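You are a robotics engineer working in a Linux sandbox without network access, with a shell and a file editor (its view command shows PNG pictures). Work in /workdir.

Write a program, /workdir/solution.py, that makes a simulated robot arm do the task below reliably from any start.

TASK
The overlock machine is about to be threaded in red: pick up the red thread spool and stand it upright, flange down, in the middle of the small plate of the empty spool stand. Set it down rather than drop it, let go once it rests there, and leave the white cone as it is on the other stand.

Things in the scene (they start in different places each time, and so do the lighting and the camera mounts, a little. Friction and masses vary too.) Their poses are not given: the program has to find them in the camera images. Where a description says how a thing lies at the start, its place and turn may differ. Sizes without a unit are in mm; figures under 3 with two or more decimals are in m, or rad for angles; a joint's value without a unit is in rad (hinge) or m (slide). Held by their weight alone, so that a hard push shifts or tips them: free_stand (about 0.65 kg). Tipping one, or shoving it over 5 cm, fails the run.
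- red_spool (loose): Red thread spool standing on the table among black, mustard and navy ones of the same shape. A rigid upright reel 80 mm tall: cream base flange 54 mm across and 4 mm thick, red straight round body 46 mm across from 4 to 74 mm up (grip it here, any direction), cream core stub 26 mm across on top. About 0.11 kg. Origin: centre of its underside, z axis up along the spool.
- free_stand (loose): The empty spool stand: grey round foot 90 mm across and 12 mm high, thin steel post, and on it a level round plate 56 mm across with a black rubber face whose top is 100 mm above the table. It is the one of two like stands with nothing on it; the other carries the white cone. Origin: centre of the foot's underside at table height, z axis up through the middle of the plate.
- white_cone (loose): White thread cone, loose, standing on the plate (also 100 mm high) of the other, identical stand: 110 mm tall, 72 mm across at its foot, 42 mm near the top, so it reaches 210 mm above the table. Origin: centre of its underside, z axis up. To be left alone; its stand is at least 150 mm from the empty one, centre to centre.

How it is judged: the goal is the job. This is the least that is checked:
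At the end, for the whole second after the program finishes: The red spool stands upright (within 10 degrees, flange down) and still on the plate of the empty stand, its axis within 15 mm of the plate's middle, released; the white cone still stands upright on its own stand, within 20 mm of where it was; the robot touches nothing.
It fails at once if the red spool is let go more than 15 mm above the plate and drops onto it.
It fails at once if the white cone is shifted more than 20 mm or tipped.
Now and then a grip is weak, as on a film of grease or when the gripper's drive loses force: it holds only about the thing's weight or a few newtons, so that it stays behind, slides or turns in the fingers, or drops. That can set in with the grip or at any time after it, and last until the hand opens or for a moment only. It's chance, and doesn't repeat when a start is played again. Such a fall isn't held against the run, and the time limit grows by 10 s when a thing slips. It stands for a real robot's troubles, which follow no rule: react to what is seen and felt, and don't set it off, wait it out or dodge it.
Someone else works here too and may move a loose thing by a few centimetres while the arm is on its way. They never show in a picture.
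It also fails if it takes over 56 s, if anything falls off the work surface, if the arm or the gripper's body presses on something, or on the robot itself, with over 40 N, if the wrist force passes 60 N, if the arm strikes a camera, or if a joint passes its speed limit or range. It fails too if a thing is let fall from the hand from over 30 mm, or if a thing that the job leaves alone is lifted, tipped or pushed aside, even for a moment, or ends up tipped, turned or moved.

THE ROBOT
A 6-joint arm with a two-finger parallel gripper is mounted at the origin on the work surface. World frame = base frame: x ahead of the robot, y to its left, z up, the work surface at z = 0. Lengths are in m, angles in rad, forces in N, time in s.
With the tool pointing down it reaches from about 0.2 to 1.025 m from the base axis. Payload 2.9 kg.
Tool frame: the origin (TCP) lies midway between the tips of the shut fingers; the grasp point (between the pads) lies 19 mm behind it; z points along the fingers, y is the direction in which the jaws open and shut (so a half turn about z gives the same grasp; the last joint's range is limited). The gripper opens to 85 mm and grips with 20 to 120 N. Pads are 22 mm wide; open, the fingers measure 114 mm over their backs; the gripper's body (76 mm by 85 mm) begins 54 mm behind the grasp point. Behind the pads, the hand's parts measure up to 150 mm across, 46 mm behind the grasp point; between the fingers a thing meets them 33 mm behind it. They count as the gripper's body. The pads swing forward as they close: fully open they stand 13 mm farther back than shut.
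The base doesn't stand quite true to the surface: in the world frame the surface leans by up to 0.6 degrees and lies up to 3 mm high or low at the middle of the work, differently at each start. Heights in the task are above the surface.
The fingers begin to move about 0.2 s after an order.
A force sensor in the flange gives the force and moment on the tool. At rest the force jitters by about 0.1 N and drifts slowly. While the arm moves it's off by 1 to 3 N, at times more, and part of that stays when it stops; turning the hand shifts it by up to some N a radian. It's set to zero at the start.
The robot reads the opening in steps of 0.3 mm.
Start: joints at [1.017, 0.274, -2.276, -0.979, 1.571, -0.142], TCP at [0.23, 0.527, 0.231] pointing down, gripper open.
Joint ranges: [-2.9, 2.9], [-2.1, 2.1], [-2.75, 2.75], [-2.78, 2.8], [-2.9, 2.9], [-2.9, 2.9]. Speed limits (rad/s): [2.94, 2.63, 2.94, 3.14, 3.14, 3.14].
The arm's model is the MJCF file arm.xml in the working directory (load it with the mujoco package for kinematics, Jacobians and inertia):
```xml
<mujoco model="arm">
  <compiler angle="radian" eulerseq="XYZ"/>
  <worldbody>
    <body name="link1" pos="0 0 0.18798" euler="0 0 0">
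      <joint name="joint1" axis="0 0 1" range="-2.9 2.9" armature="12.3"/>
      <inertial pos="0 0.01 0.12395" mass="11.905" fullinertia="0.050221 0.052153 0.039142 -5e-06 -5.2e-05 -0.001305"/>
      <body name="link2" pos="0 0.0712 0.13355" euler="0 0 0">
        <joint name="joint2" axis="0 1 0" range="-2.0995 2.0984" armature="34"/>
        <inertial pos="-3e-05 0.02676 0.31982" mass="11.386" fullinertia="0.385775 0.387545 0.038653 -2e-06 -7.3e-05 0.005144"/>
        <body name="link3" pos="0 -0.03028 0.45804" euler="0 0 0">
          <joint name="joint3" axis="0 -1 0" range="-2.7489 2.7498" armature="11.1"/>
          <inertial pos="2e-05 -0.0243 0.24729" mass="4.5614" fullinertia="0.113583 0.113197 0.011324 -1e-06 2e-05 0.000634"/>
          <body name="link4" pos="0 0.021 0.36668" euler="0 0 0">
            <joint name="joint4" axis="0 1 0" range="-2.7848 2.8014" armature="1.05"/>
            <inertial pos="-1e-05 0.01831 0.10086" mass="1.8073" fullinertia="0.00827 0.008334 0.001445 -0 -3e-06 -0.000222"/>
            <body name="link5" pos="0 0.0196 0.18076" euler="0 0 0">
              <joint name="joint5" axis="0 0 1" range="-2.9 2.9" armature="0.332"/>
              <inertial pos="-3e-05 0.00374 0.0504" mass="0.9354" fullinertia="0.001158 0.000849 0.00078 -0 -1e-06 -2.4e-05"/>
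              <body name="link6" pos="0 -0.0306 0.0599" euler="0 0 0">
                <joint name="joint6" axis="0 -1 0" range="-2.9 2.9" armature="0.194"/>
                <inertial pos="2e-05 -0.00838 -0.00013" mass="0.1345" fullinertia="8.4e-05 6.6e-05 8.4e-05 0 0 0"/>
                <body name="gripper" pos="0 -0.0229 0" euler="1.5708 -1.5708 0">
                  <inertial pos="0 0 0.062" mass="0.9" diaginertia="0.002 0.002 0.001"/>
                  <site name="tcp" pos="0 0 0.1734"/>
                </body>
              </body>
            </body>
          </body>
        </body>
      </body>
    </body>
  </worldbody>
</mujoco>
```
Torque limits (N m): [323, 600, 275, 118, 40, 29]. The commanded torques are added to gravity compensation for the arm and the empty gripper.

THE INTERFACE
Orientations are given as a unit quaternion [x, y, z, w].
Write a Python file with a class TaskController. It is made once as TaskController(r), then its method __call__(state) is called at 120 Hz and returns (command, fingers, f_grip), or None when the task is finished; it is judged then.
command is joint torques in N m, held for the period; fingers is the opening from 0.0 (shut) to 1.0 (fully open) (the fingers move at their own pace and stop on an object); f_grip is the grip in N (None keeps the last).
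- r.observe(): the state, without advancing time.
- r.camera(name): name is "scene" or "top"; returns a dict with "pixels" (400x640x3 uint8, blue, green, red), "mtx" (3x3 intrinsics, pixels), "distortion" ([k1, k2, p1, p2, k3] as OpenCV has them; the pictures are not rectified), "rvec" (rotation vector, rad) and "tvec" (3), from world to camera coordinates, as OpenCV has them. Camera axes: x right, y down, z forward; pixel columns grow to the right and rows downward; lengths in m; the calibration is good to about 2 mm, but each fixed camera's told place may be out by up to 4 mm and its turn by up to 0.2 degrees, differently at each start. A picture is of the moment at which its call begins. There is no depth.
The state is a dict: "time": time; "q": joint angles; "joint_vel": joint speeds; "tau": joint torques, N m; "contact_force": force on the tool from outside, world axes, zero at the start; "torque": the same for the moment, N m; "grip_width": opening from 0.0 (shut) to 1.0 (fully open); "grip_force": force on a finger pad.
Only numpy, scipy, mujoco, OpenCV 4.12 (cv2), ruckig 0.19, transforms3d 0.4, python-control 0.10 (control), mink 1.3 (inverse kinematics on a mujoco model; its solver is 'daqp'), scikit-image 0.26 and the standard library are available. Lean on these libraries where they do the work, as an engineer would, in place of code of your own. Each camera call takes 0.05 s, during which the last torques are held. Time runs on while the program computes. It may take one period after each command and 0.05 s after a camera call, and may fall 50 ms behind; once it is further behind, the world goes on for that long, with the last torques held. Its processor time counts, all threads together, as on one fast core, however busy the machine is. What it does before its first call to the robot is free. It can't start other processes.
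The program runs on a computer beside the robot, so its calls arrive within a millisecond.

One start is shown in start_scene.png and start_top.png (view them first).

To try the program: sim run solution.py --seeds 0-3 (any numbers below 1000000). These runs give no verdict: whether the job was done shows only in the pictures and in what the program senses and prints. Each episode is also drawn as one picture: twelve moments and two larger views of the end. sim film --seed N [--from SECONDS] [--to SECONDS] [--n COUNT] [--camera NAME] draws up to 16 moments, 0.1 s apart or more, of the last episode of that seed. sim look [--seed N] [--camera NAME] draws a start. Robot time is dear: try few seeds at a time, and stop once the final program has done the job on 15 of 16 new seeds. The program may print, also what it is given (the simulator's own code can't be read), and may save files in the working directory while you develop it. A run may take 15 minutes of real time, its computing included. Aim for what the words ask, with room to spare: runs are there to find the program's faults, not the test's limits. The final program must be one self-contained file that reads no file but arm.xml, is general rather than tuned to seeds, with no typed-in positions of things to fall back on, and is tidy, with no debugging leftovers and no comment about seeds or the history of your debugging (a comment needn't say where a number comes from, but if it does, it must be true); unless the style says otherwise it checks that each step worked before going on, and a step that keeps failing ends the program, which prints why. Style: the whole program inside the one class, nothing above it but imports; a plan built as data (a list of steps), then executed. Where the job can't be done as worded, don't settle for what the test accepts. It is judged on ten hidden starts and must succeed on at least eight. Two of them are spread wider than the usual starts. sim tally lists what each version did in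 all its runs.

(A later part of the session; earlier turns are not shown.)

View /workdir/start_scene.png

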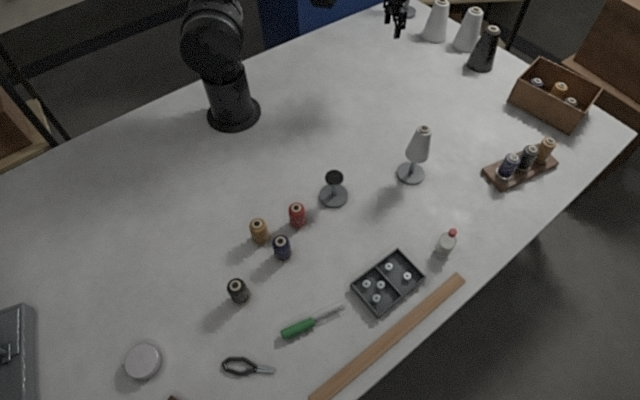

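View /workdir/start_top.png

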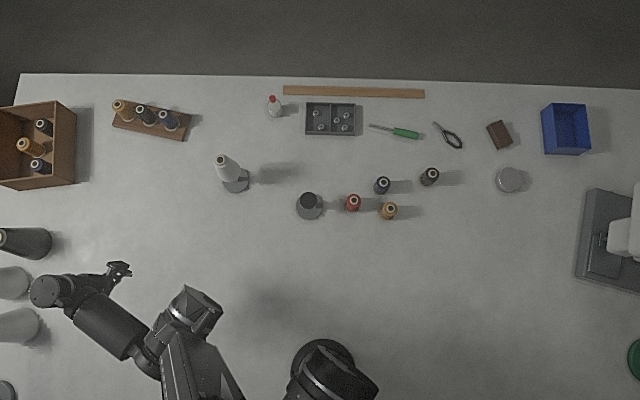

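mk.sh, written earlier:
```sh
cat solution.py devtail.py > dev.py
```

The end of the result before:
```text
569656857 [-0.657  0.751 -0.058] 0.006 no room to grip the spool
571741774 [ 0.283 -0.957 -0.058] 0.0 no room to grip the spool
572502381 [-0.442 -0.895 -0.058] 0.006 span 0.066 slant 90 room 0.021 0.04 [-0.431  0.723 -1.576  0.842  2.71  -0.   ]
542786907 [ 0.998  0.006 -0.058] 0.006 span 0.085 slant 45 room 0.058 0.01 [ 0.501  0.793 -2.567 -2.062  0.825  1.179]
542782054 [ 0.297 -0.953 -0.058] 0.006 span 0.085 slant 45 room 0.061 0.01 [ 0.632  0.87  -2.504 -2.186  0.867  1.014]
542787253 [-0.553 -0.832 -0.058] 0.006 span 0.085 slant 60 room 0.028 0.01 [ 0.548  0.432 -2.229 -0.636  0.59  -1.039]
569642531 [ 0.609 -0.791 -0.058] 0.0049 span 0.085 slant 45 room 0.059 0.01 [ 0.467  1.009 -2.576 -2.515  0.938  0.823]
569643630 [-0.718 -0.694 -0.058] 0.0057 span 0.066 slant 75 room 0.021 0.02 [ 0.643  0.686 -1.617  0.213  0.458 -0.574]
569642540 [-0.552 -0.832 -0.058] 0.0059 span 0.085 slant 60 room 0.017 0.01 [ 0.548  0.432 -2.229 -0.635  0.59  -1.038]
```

```bash
cd /workdir; sh mk.sh; cat dev.py droptail.py > droptest.py; cat dev.py - > standtest.py <<'E'

Dev=TaskController
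class TaskController(Dev):
    a=b=False
    def carry(s):
        if not s.a: s.a=True; s.stand=s.stand+np.array([0.025,-0.028]); print('belief shifted')
        return (yield from super().carry())
    def release(s):
        if not s.b:
            s.b=True; h=s.hand()
            yield from s.move(s.shifted(h,[0,0,.004])); yield from s.move(s.shifted(h,[.007,.009,.004])); yield from s.move(s.shifted(h,[.007,.009,0]),.01); print('released off centre')
        return (yield from super().release())
E
sim run droptest.py --seeds 26 ; sim run standtest.py --seeds 30-31
```

```text
seed 26: ran (34.57 s, 1.41 s of it while the program computed)
  peaks (forces smoothed over 0.04 s; joint_speed as a share of its limit): {'wrist_N': 18.56, 'joint_speed': 0.52}
  printed:
    id 583082415
    [  0.5 s] spool at [ 0.42  -0.328  0.055], leaning 0 deg; stand at [0.558 0.047]; cone at [0.61  0.348]
    [ 10.8 s] carry failed: the spool slipped out of the fingers
    [ 15.5 s] spool at [ 0.495 -0.215  0.023], leaning 93 deg; stand at [0.558 0.047]; cone at [0.61  0.348]
    [ 30.8 s] resting 0.1 mm off the middle, -1.9 mm from the expected height
    [ 33.1 s] done: the spool stands 4.3 mm from the plate's middle
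seed 26 drawn, picture: /workdir/pics/film_45_26.png
1 run
seed 30: ran (39.53 s, 0.83 s of it while the program computed)
  peaks (forces smoothed over 0.04 s; joint_speed as a share of its limit): {'wrist_N': 8.71, 'joint_speed': 0.3}
  printed:
    id 586569113
    [  0.6 s] spool at [ 0.547 -0.132  0.055], leaning 0 deg; stand at [0.516 0.054]; cone at [0.576 0.345]
    belief shifted
    [  9.8 s] the stand is hidden; moving aside to look for it
    [ 19.5 s] resting 2.5 mm off the middle, -1.1 mm from the expected height
    released off centre
    [ 23.0 s] verify failed: the spool stands 11 mm off the middle
    [ 35.9 s] resting 0.6 mm off the middle, +0.0 mm from the expected height
    [ 38.2 s] done: the spool stands 2.5 mm from the plate's middle
seed 31: ran (37.59 s, 0.88 s of it while the program computed)
  peaks (forces smoothed over 0.04 s; joint_speed as a share of its limit): {'wrist_N': 12.72, 'joint_speed': 0.51}; upsets: ['red_spool was moved 18 mm at 3.4 s']
  printed:
    id 586566316
    [  0.5 s] spool at [ 0.557 -0.302  0.055], leaning 0 deg; stand at [0.472 0.41 ]; cone at [0.553 0.107]
    [  4.3 s] things have moved (the spool by 19 mm)
    belief shifted
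    [ 14.7 s] lining up again (the stand has moved 38 mm)
    [ 18.2 s] resting 1.6 mm off the middle, +1.8 mm from the expected height
    released off centre
    [ 21.7 s] verify failed: the spool stands 11 mm off the middle
    [ 25.4 s] things have moved (the spool by 8 mm)
    [ 33.9 s] resting 0.7 mm off the middle, -0.0 mm from the expected height
    [ 36.2 s] done: the spool stands 3.2 mm from the plate's middle
seed 30 drawn, picture: /workdir/pics/film_47_30.png
seed 31 drawn, picture: /workdir/pics/film_47_31.png
2 run
```

View /workdir/pics/film_45_26.png

```bash
cd /workdir; cat -n solution.py | sed -n 1,480p; awk 'length>110' solution.py | wc -l
```

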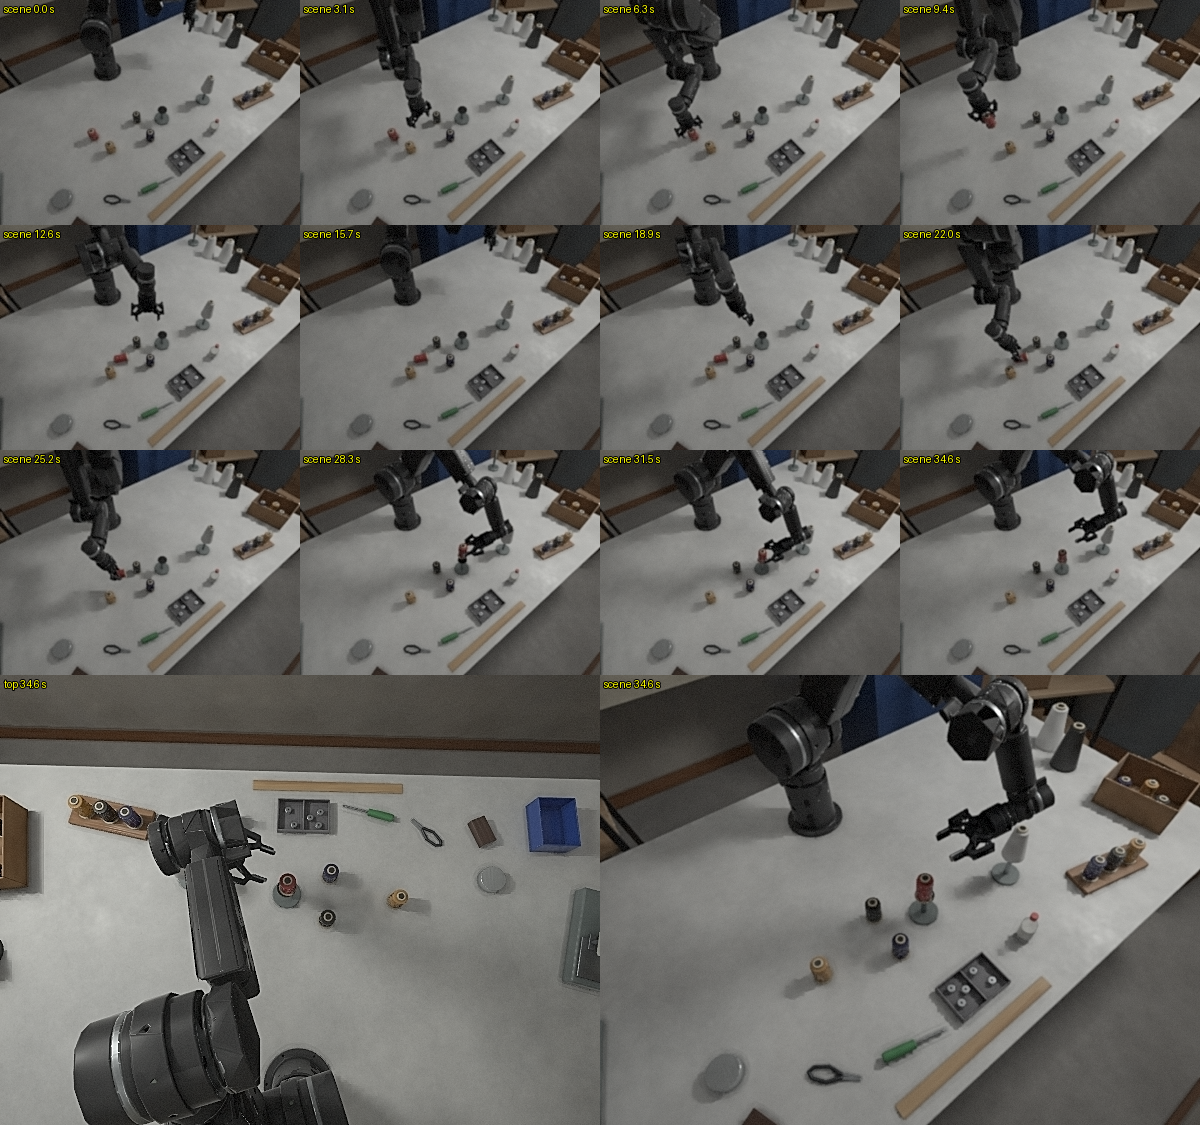

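```text
     1	import cv2
     2	import mink
     3	import mujoco
     4	import numpy as np
     5	import ruckig
     6	from scipy.interpolate import CubicSpline
     7	from scipy.optimize import approx_fprime, least_squares
     8	from scipy.spatial.distance import cdist
     9	from scipy.spatial.transform import Rotation, Slerp
    10	from skimage.feature import peak_local_max
    11	
    12	
    13	class TaskController:
    14	    """Stands the red thread spool on the plate of the empty spool stand.
    15	
    16	    The plan is a list of steps. Each is a generator that yields once per control
    17	    period and raises Fault when its check fails. Poses are 4x4 matrices. The spool's
    18	    frame lies on its axis at gripping height, with z pointing away from the flange.
    19	    """
    20	
    21	    class Fault(Exception):
    22	        """A failed check; resume, if given, overrides the plan's step to go back to."""
    23	
    24	        def __init__(self, reason, resume=None):
    25	            super().__init__(reason)
    26	            self.resume = resume
    27	
    28	    PERIOD = 1 / 120
    29	    MAX_FAULTS = 4                  # per step
    30	    UP = np.array([0.0, 0.0, 1.0])
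    31	
    32	    # Sizes. The spool's parts are (radius, bottom, top).
    33	    FLANGE, BODY, STUB = (0.027, 0.0, 0.004), (0.023, 0.004, 0.074), (0.013, 0.074, 0.080)
    34	    LYING_LEAN = 93.3               # degrees; on its side it rests on the flange's rim
    35	    PLATE_Z = 0.100
    36	    STROKE = 0.085
    37	    PAD_DEPTH = 0.019               # grasp point behind the TCP
    38	
    39	    # Circles that mark each thing: (height, radii); a radius is negative if brighter inside.
    40	    SPOOL_MARKS = [(0.080, (0.0077, -0.0135))]
    41	    PLATE_MARKS = [(PLATE_Z, (0.028,))]
    42	    FOOT_MARKS = [(0.008, (0.045,))]
    43	    STAND_MARKS = 2 * PLATE_MARKS + FOOT_MARKS
    44	    CONE_MARKS = 2 * [(0.212, (0.008,))] + FOOT_MARKS
    45	    SEARCH_AREA = np.array([[0.16, -0.66], [0.92, 0.66]])
    46	    CELL = 0.002                    # pixel size of the plan views
    47	    TRUST = {"scene": 0.4, "top": 0.6}
    48	
    49	    GRIP_Z = 0.055                  # above the spool's underside
    50	    MIDDLE = 0.016                  # from there down to the middle of the red body
    51	    GRIP_FORCE = 40.0
    52	    SQUEEZE = 0.032                 # opening ordered when gripping: too wide to pinch the core stub
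    53	    # Best first: (opening, how far below GRIP_Z, degrees between the hand and the spool's axis).
    54	    GRASP_STYLES = [(0.085, 0.0, 0), (0.085, 0.0, 25), (0.085, 0.0, 45), (0.085, 0.0, 60),
    55	                    (0.066, 0.0, 0), (0.066, 0.0, 25), (0.066, 0.0, 45), (0.066, 0.0, 60),
    56	                    (0.085, 0.0, 75), (0.066, 0.0, 75), (0.066, 0.02, 75),
    57	                    (0.085, 0.0, 90), (0.066, 0.0, 90), (0.066, 0.02, 90)]
    58	    HOVER = 0.065                   # the open hand waits this far above its grasp
    59	    CARRY_GAP = 0.045               # between the carried spool and the plate's level
    60	    TRAVEL_Z = 0.27                 # TCP height that clears everything
    61	    CLEAR_SLIDE = 0.008
    62	    AIM_TOLERANCE = 0.005
    63	    DONE_TOLERANCE = 0.008
    64	
    65	    BANDWIDTH = np.array([25.0, 25.0, 25.0, 30.0, 30.0, 30.0])
    66	    JOINT_SPEED = 1.6
    67	
    68	    def __init__(self, r):
    69	        cv2.setNumThreads(1)
    70	        self.robot = r
    71	        self.model = mujoco.MjModel.from_xml_path("arm.xml")
    72	        self.data = mujoco.MjData(self.model)
    73	        self.ik_state = mink.Configuration(self.model)
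    74	        self.ik_task = mink.FrameTask("tcp", "site", 1.0, 0.3, lm_damping=0.05)
    75	        self.ik_limits = [mink.ConfigurationLimit(self.model, min_distance_from_limits=0.03)]
    76	
    77	        self.state = self.home = self.reference = None
    78	        self.eye = None             # where the scene camera is
    79	        self.integral = np.zeros(6)
    80	        self.fingers = 1.0
    81	        self.span = self.STROKE     # opening of the open hand
    82	        self.camera_shift = {}      # per camera: what makes the two agree
    83	        self.spool = self.stand = self.cone = None
    84	        self.others = []            # the other spools
    85	        self.grasp = None           # hand pose that grips the spool
    86	        self.held = None            # the spool in the hand's frame, while gripped
    87	        self.slid = 0.0             # how far it has slid down since it was gripped
    88	
    89	        # (name, action, step to go back to if it fails)
    90	        self.plan = [
    91	            ("survey", self.survey, "survey"),
    92	            ("approach", self.approach, "survey"),
    93	            ("reach", self.reach, "approach"),
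    94	            ("grip", self.grip, "approach"),
    95	            ("lift", self.lift, "approach"),
    96	            ("carry", self.carry, "carry"),
    97	            ("aim", self.aim, "carry"),
    98	            ("set down", self.set_down, "aim"),
    99	            ("release", self.release, "release"),
   100	            ("verify", self.verify, "survey"),
   101	        ]
   102	        self.routine = self.execute()
   103	
   104	    def __call__(self, state):
   105	        self.state = state
   106	        if self.home is None:
   107	            self.home = np.array(state["q"])
   108	            self.hold(self.home)
   109	        try:
   110	            next(self.routine)
   111	        except StopIteration:
   112	            return None
   113	        return self.servo(self.robot.observe()), self.fingers, self.GRIP_FORCE
   114	
   115	    def execute(self):
   116	        """Runs the plan. A step may return the name of the step to go on with."""
   117	        names = [name for name, _, _ in self.plan]
   118	        faults = dict.fromkeys(names, 0)
   119	        index = 0
   120	        while index < len(self.plan):
   121	            name, action, fallback = self.plan[index]
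   122	            try:
   123	                following = yield from action()
   124	            except self.Fault as fault:
   125	                faults[name] += 1
   126	                self.say(f"{name} failed: {fault}")
   127	                if faults[name] >= self.MAX_FAULTS:
   128	                    self.say(f"giving up, '{name}' keeps failing: {fault}")
   129	                    return
   130	                following = fault.resume or fallback
   131	                if self.held is not None and following in ("survey", "approach"):
   132	                    following = "carry"
   133	            index = names.index(following) if following else index + 1
   134	
   135	    def say(self, text):
   136	        print(f"[{self.state['time']:5.1f} s] {text}")
   137	
   138	    # ------------------------------------------------------------------ steps
   139	
   140	    def survey(self):
   141	        """Finds everything with both cameras, with the arm out of their way."""
   142	        if self.spool is not None:
   143	            yield from self.open_hand()
   144	            yield from self.park()
   145	        views = yield from self.look("scene", "top")
   146	        if not self.camera_shift:
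   147	            self.align_cameras(views)
   148	            yield
   149	        middle, _ = max((self.red_blob(views, z, self.SEARCH_AREA) for z in (0.03, self.PLATE_Z + 0.035)),
   150	                        key=lambda blob: blob[1])
   151	        yield
   152	        tops = self.find_marks(views, self.SPOOL_MARKS, 0.42, count=8)
   153	        self.others = [xy for xy in tops if np.linalg.norm(xy - middle[:2]) > 0.03]
   154	        yield
   155	        self.spool = self.find_spool(views, middle)
   156	        yield
   157	        if self.stand is not None and self.on_plate():
   158	            self.track_stand(views, self.FOOT_MARKS)
   159	            return "verify" if self.offset() < self.AIM_TOLERANCE else None
   160	        self.locate_stand(views)
   161	        yield
   162	        self.locate_cone(views)
   163	        self.say(f"spool at {self.spool[:3, 3].round(3)}, leaning {self.lean(self.spool):.0f} deg; "
   164	                 f"stand at {self.stand.round(3)}; cone at {self.cone.round(3)}")
   165	
   166	    def approach(self):
   167	        """Brings the open hand over the spool, following it if it has been moved."""
   168	        for _ in range(4):
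   169	            q = yield from self.choose_grasp()
   170	            self.fingers = self.span / self.STROKE
   171	            yield from self.travel(q)
   172	            planned = self.spool
   173	            views = yield from self.look("scene")
   174	            self.spool = self.track_spool(views)
   175	            self.track_others(views)
   176	            shift = self.spool[:3, 3] - planned[:3, 3]
   177	            self.grasp = self.spool @ np.linalg.inv(planned) @ self.grasp
   178	            q = self.inverse(self.grasp, q)
   179	            if np.linalg.norm(shift) < 0.005 and q is not None and self.clearance(q, self.span) > 0.002:
   180	                return
   181	            self.say(f"things have moved (the spool by {1e3 * np.linalg.norm(shift):.0f} mm)")
   182	        raise self.Fault("the spool does not stay put")
   183	
   184	    def reach(self):
   185	        """Lowers the open fingers around the spool."""
   186	        yield from self.move(self.shifted(self.grasp, self.HOVER * self.UP))
   187	        if (yield from self.move(self.grasp, speed=0.04, touch=6.0)):
   188	            yield from self.back_off()
   189	            raise self.Fault("the hand met something on the way down")
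   190	        views = yield from self.look("scene")
   191	        seen, match = self.fit_spool(views, self.spool, [8, 8, 0, 0, 0])
   192	        error = np.abs(self.grasp[:3, :3].T @ (seen[:3, 3] - self.spool[:3, 3]))
   193	        if match < 0.5 or error[0] > 0.006 or error[1] > 0.010:
   194	            yield from self.back_off()
   195	            raise self.Fault("the spool is not between the fingers")
   196	
   197	    def grip(self):
   198	        """Shuts the fingers and notes how the spool sits in them."""
   199	        self.fingers = self.SQUEEZE / self.STROKE
   200	        yield from self.wait_for_fingers()
   201	        width, force = self.opening(), self.state["grip_force"]
   202	        if abs(width - 2 * self.BODY[0]) > 0.005 or force < 0.5 * self.GRIP_FORCE:
   203	            yield from self.back_off()
   204	            raise self.Fault(f"poor grip: {1e3 * width:.0f} mm, {force:.0f} N")
   205	        views = yield from self.look("scene")
   206	        seen, _ = self.fit_spool(views, self.spool, [4, 4, 0, 0, 0])
   207	        self.held, self.slid = np.linalg.inv(self.hand()) @ seen, 0.0
   208	
   209	    def lift(self):
   210	        """Lifts in two stages; a spool that slides in the fingers is put back."""
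   211	        top = self.PLATE_Z + self.CARRY_GAP + self.GRIP_Z - self.spool[2, 3]
   212	        for height in (0.015, max(top, self.CARRY_GAP)):
   213	            yield from self.move(self.shifted(self.grasp, height * self.UP), speed=0.25)
   214	            views = yield from self.look("scene")
   215	            self.track_held(views)
   216	            if self.slid or self.state["grip_force"] < 0.5 * self.GRIP_FORCE:
   217	                yield from self.lower(self.grasp)
   218	                yield from self.back_off()
   219	                raise self.Fault(f"weak grip, the spool slid {1e3 * self.slid:.0f} mm")
   220	        self.track_stand(views, self.STAND_MARKS)
   221	
   222	    def carry(self):
   223	        """Takes the spool, upright, to just above the plate."""
   224	        q = yield from self.choose_placing()
   225	        yield from self.travel(q)
   226	
   227	    def aim(self):
   228	        """Looks at the stand and the held spool again and lines them up."""
   229	        for _ in range(4):
   230	            views = yield from self.look("scene")
   231	            self.track_held(views)
   232	            before = self.stand
   233	            if not self.track_stand(views, self.STAND_MARKS):
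   234	                self.say("the stand is hidden; moving aside to look for it")
   235	                yield from self.park()
   236	                self.locate_stand((yield from self.look("scene", "top")))
   237	                yield from self.carry()
   238	                return
   239	            moved = np.linalg.norm(self.stand - before)
   240	            if moved < 0.010 and self.lean(self.hand() @ self.held) < 6:
   241	                return
   242	            self.say(f"lining up again (the stand has moved {1e3 * moved:.0f} mm)")
   243	            yield from self.carry()
   244	        raise self.Fault("the spool and the plate do not line up")
   245	
   246	    def set_down(self):
   247	        """Lowers the spool until the plate bears it, and checks that it is in the middle."""
   248	        spool = self.hand() @ self.held
   249	        target = np.append(self.stand, self.PLATE_Z + self.GRIP_Z)
   250	        goal = self.shifted(self.hand(), target - spool[:3, 3])
   251	        gap = self.hand()[2, 3] - goal[2, 3]
   252	        yield from self.move(self.shifted(goal, gap * self.UP))
   253	        borne = yield from self.lower(self.shifted(goal, -self.slid * self.UP))
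   254	        views = yield from self.look("scene")
   255	        resting = self.hand() @ self.held
   256	        resting[2, 3] = target[2]
   257	        self.spool, match = self.fit_settled(views, resting, [6, 6, 0])
   258	        self.track_stand(views, self.FOOT_MARKS)
   259	        height = self.hand()[2, 3] - goal[2, 3]
   260	        if not borne:
   261	            problem = "no plate felt under the spool"
   262	        elif match < 0.5 or self.lean(self.spool) > 6:
   263	            problem = "the spool is not upright on the plate"
   264	        elif self.offset() > self.AIM_TOLERANCE:
   265	            problem = f"the spool is {1e3 * self.offset():.0f} mm off the middle"
   266	        else:
   267	            self.say(f"resting {1e3 * self.offset():.1f} mm off the middle, "
   268	                     f"{1e3 * height:+.1f} mm from the expected height")
   269	            return
   270	        if borne and match >= 0.5:
   271	            self.held = np.linalg.inv(self.hand()) @ self.spool
   272	        yield from self.move(self.shifted(self.hand(), self.CARRY_GAP * self.UP))
   273	        raise self.Fault(problem)
   274	
   275	    def release(self):
   276	        """Lets go and draws the hand clear."""
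   277	        yield from self.open_hand()
   278	        away = self.shifted(self.hand(), -0.05 * self.hand()[:3, 2])
   279	        yield from self.move(away, speed=0.15)
   280	        yield from self.rise_to(self.TRAVEL_Z)
   281	
   282	    def verify(self):
   283	        """Checks that the spool stands in the middle of the plate."""
   284	        views = yield from self.look("scene")
   285	        self.track_stand(views, self.FOOT_MARKS)
   286	        expected = self.pose(np.append(self.stand, self.PLATE_Z + self.GRIP_Z), self.UP)
   287	        self.spool, match = self.fit_settled(views, expected, [10, 10, 0])
   288	        core = [(self.PLATE_Z + z, radii) for z, radii in self.SPOOL_MARKS]
   289	        tops = self.find_marks(views, core, 0.35, near=self.spool[:2, 3], span=0.012)
   290	        if match < 0.6 or not tops:
   291	            raise self.Fault("the spool does not stand upright on the plate")
   292	        self.spool[:2, 3] = tops[0]
   293	        if self.offset() > self.DONE_TOLERANCE:
   294	            raise self.Fault(f"the spool stands {1e3 * self.offset():.0f} mm off the middle")
   295	        self.say(f"done: the spool stands {1e3 * self.offset():.1f} mm from the plate's middle")
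   296	
   297	    # ------------------------------------------------------------------ parts of steps
   298	
   299	    def open_hand(self):
   300	        self.held = None
   301	        self.fingers = self.span / self.STROKE
   302	        if self.opening() < self.span - 0.004:
   303	            yield from self.wait_for_fingers()
   304	        if self.opening() < self.span - 0.008:
   305	            raise self.Fault("the fingers do not open")
   306	
   307	    def wait_for_fingers(self):
   308	        """Waits out the fingers' delay, then until they have stopped."""
   309	        yield from self.wait(0.4)
   310	        for _ in range(15):
   311	            before = self.opening()
   312	            yield from self.wait(0.12)
   313	            if abs(self.opening() - before) < 0.0005:
   314	                return
   315	
   316	    def back_off(self):
   317	        yield from self.open_hand()
   318	        yield from self.rise_to(self.grasp[2, 3] + self.HOVER)
   319	
   320	    def rise_to(self, z):
   321	        hand = self.hand()
   322	        if hand[2, 3] < z:
   323	            yield from self.move(self.shifted(hand, (z - hand[2, 3]) * self.UP))
   324	
   325	    def lower(self, goal):
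   326	        """Descends, ever more slowly, until the held spool is borne; returns whether it is.
   327	
   328	        goal is the hand's pose at contact had the spool not slid in the fingers.
   329	        """
   330	        for above, speed in ((self.slid + 0.045, 0.25), (self.slid + 0.010, 0.035), (-0.018, 0.012)):
   331	            stop = self.shifted(goal, above * self.UP)
   332	            unloaded = self.state["contact_force"][2]
   333	            while self.hand()[2, 3] > stop[2, 3] + 0.002:
   334	                if not (yield from self.move(stop, speed=speed, touch=5.0)):
   335	                    break
   336	                yield from self.wait(0.08)
   337	                load = self.state["contact_force"][2] - unloaded
   338	                if load > 2.5:
   339	                    return True
   340	        return False
   341	
   342	    def park(self):
   343	        """Takes the arm out of both cameras' way, to just above where it started."""
   344	        yield from self.rise_to(self.TRAVEL_Z)
   345	        parked = self.forward(self.home)
   346	        parked[2, 3] = self.TRAVEL_Z
   347	        yield from self.travel(self.inverse(parked, self.home))
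   348	
   349	    def opening(self):
   350	        return self.state["grip_width"] * self.STROKE
   351	
   352	    def offset(self):
   353	        return np.linalg.norm(self.spool[:2, 3] - self.stand)
   354	
   355	    def on_plate(self):
   356	        return self.spool[2, 3] > self.PLATE_Z + 0.04 and self.offset() < 0.08
   357	
   358	    # ------------------------------------------------------------------ perception
   359	
   360	    def look(self, *names):
   361	        """Takes pictures with the arm at rest."""
   362	        views = []
   363	        for name in names:
   364	            yield from self.wait(0.1)
   365	            shot = self.robot.camera(name)
   366	            blue, green, red = cv2.split(shot["pixels"].astype(np.float32))
   367	            total = red + green + blue + 30
   368	            redness = (red - green - np.maximum(green - blue, 0)) / total
   369	            cream = cv2.GaussianBlur((green - blue) / total, (0, 0), 0.8)
   370	            rotation = cv2.Rodrigues(np.asarray(shot["rvec"], float))[0]
   371	            eye = -rotation.T @ np.ravel(shot["tvec"]) + self.camera_shift.get(name, 0.0)
   372	            views.append(dict(name=name, blue=blue, red=cv2.GaussianBlur(redness, (0, 0), 0.6),
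   373	                              cream=cream - np.median(cream[::4, ::4]),
   374	                              rotation=rotation, eye=eye, mtx=np.asarray(shot["mtx"], float),
   375	                              distortion=np.asarray(shot["distortion"], float)))
   376	            if name == "scene":
   377	                self.eye = eye
   378	        yield
   379	        return views
   380	
   381	    def plan_view(self, view, channel, z, area):
   382	        """The picture as it falls on the level plane at height z; rows are x, columns y."""
   383	        rows, columns = np.round((area[1] - area[0]) / self.CELL).astype(int) + 1
   384	        to_rays = view["rotation"] @ np.column_stack(
   385	            [[0, self.CELL, 0], [self.CELL, 0, 0], np.append(area[0], z) - view["eye"]])
   386	        maps = cv2.initUndistortRectifyMap(view["mtx"], view["distortion"], np.linalg.inv(to_rays),
   387	                                           np.eye(3), (columns, rows), cv2.CV_32FC1)
   388	        return cv2.remap(view[channel], *maps, cv2.INTER_CUBIC, borderMode=cv2.BORDER_REPLICATE)
   389	
   390	    def circle_score(self, view, marks, area):
   391	        """For each place in the area, how well the picture's edges follow the marks (up to 1)."""
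   392	        scores = {}
   393	        for z, radii in set(marks):
   394	            image = np.log(np.maximum(self.plan_view(view, "blue", z, area), 0) + 20)
   395	            slope = np.array(np.gradient(cv2.GaussianBlur(image, (0, 0), 0.8), self.CELL))
   396	            slope /= np.hypot(*slope) + 12
   397	            reach = int(np.abs(radii).max() / self.CELL) + 3
   398	            grid = np.mgrid[-reach:reach + 1, -reach:reach + 1] * self.CELL
   399	            distance = np.hypot(*grid) + 1e-9
   400	            rings = [np.exp(-0.5 * ((distance - abs(r)) / 0.0012) ** 2) for r in radii]
   401	            weight = np.mean([np.sign(r) * ring / ring.sum() for r, ring in zip(radii, rings)], 0)
   402	            scores[z, radii] = sum(cv2.filter2D(s, -1, weight * g / distance)
   403	                                   for s, g in zip(slope, grid))
   404	        return np.mean([scores[mark] for mark in marks], 0)
   405	
   406	    def find_marks(self, views, marks, threshold, count=1, near=None, span=0.08, slack=2):
   407	        """Places, best first, at which all views show the marks to within slack cells."""
   408	        margin = span + 0.055
   409	        area = self.SEARCH_AREA if near is None else np.array([near - margin, near + margin])
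   410	        scores = [self.circle_score(view, marks, area) for view in views]
   411	        disc = cv2.getStructuringElement(cv2.MORPH_ELLIPSE, (2 * slack + 1, 2 * slack + 1))
   412	        agreed = cv2.GaussianBlur(np.min([cv2.dilate(s, disc) for s in scores], 0), (0, 0), 1.0)
   413	        peaks = peak_local_max(agreed, min_distance=15, threshold_abs=threshold, num_peaks=count,
   414	                               exclude_border=25)
   415	        weights = [self.TRUST[view["name"]] for view in views]
   416	        return [area[0] + self.CELL * np.average([self.summit(s, peak, slack + 1) for s in scores],
   417	                                                 axis=0, weights=weights) for peak in peaks]
   418	
   419	    @staticmethod
   420	    def summit(score, cell, reach):
   421	        """The score's maximum within reach of a cell, to a fraction of a cell."""
   422	        corner = cell - reach
   423	        patch = score[corner[0]:cell[0] + reach + 1, corner[1]:cell[1] + reach + 1]
   424	        i, j = corner + np.unravel_index(patch.argmax(), patch.shape)
   425	        lines = np.array([score[i - 1:i + 2, j], score[i, j - 1:j + 2]])
   426	        curvature = np.maximum(2 * lines[:, 1] - lines[:, 0] - lines[:, 2], 1e-6)
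   427	        return [i, j] + np.clip(0.5 * (lines[:, 2] - lines[:, 0]) / curvature, -0.5, 0.5)
   428	
   429	    def align_cameras(self, views):
   430	        """Shifts the cameras so that each alone sees the spools where both together do."""
   431	        tops = self.find_marks(views, self.SPOOL_MARKS, 0.5, count=4, slack=6)
   432	        if len(tops) < 2:
   433	            raise self.Fault("the spools are not in sight")
   434	        shifts = {}
   435	        for view in views:
   436	            errors = [xy - seen for xy in tops
   437	                      for seen in self.find_marks([view], self.SPOOL_MARKS, 0.4, near=xy, span=0.02)]
   438	            if not errors:
   439	                raise self.Fault("the cameras do not agree")
   440	            shifts[view["name"]] = np.append(np.median(errors, 0), 0.0)
   441	        self.camera_shift = shifts
   442	        for view in views:
   443	            view["eye"] = view["eye"] + shifts[view["name"]]
   444	
   445	    def find_one(self, views, marks, avoid):
   446	        """Where both views show the marks, or else where one shows them beyond doubt."""
   447	        for used, threshold in [(views, 0.42)] + [([view], 0.65) for view in views[::-1]]:
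   448	            for xy in self.find_marks(used, marks, threshold, count=3, slack=3):
   449	                if all(np.linalg.norm(xy - taken) > 0.05 for taken in avoid):
   450	                    return xy
   451	        return None
   452	
   453	    def locate_stand(self, views):
   454	        """Finds the empty stand, as the scene camera sees it, since that camera guides the placing."""
   455	        stand = self.find_one(views, self.STAND_MARKS, self.others)
   456	        if stand is None:
   457	            raise self.Fault("no empty stand in sight")
   458	        closer = self.find_marks(views[:1], self.STAND_MARKS, 0.5, near=stand, span=0.012)
   459	        self.stand = closer[0] if closer else stand
   460	
   461	    def locate_cone(self, views):
   462	        cone = self.find_one(views, self.CONE_MARKS, self.others + [self.stand, self.spool[:2, 3]])
   463	        if cone is None:
   464	            raise self.Fault("no white cone in sight")
   465	        self.cone = cone
   466	
   467	    def red_blob(self, views, z, area):
   468	        """The middle and the strength of the largest red patch that all views put at height z."""
   469	        maps = [cv2.GaussianBlur(np.maximum(self.plan_view(view, "red", z, area) - 0.05, 0), (0, 0), 8)
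   470	                for view in views]
   471	        agreed = np.sqrt(maps[0] * maps[-1])
   472	        cell = np.unravel_index(agreed.argmax(), agreed.shape)
   473	        return np.append(area[0] + self.CELL * np.array(cell), z), agreed.max()
   474	
   475	    def find_spool(self, views, middle):
   476	        """The pose of the red spool around middle: standing on the table or the plate, or fallen."""
   477	        floor = self.PLATE_Z if middle[2] > self.PLATE_Z else 0.0
   478	        upright = self.pose(np.append(middle[:2], floor + self.GRIP_Z), self.UP)
   479	        best = self.fit_spool(views, upright, [20, 20, 0, 0, 0])
   480	        if best[1] < 0.85:
1
```

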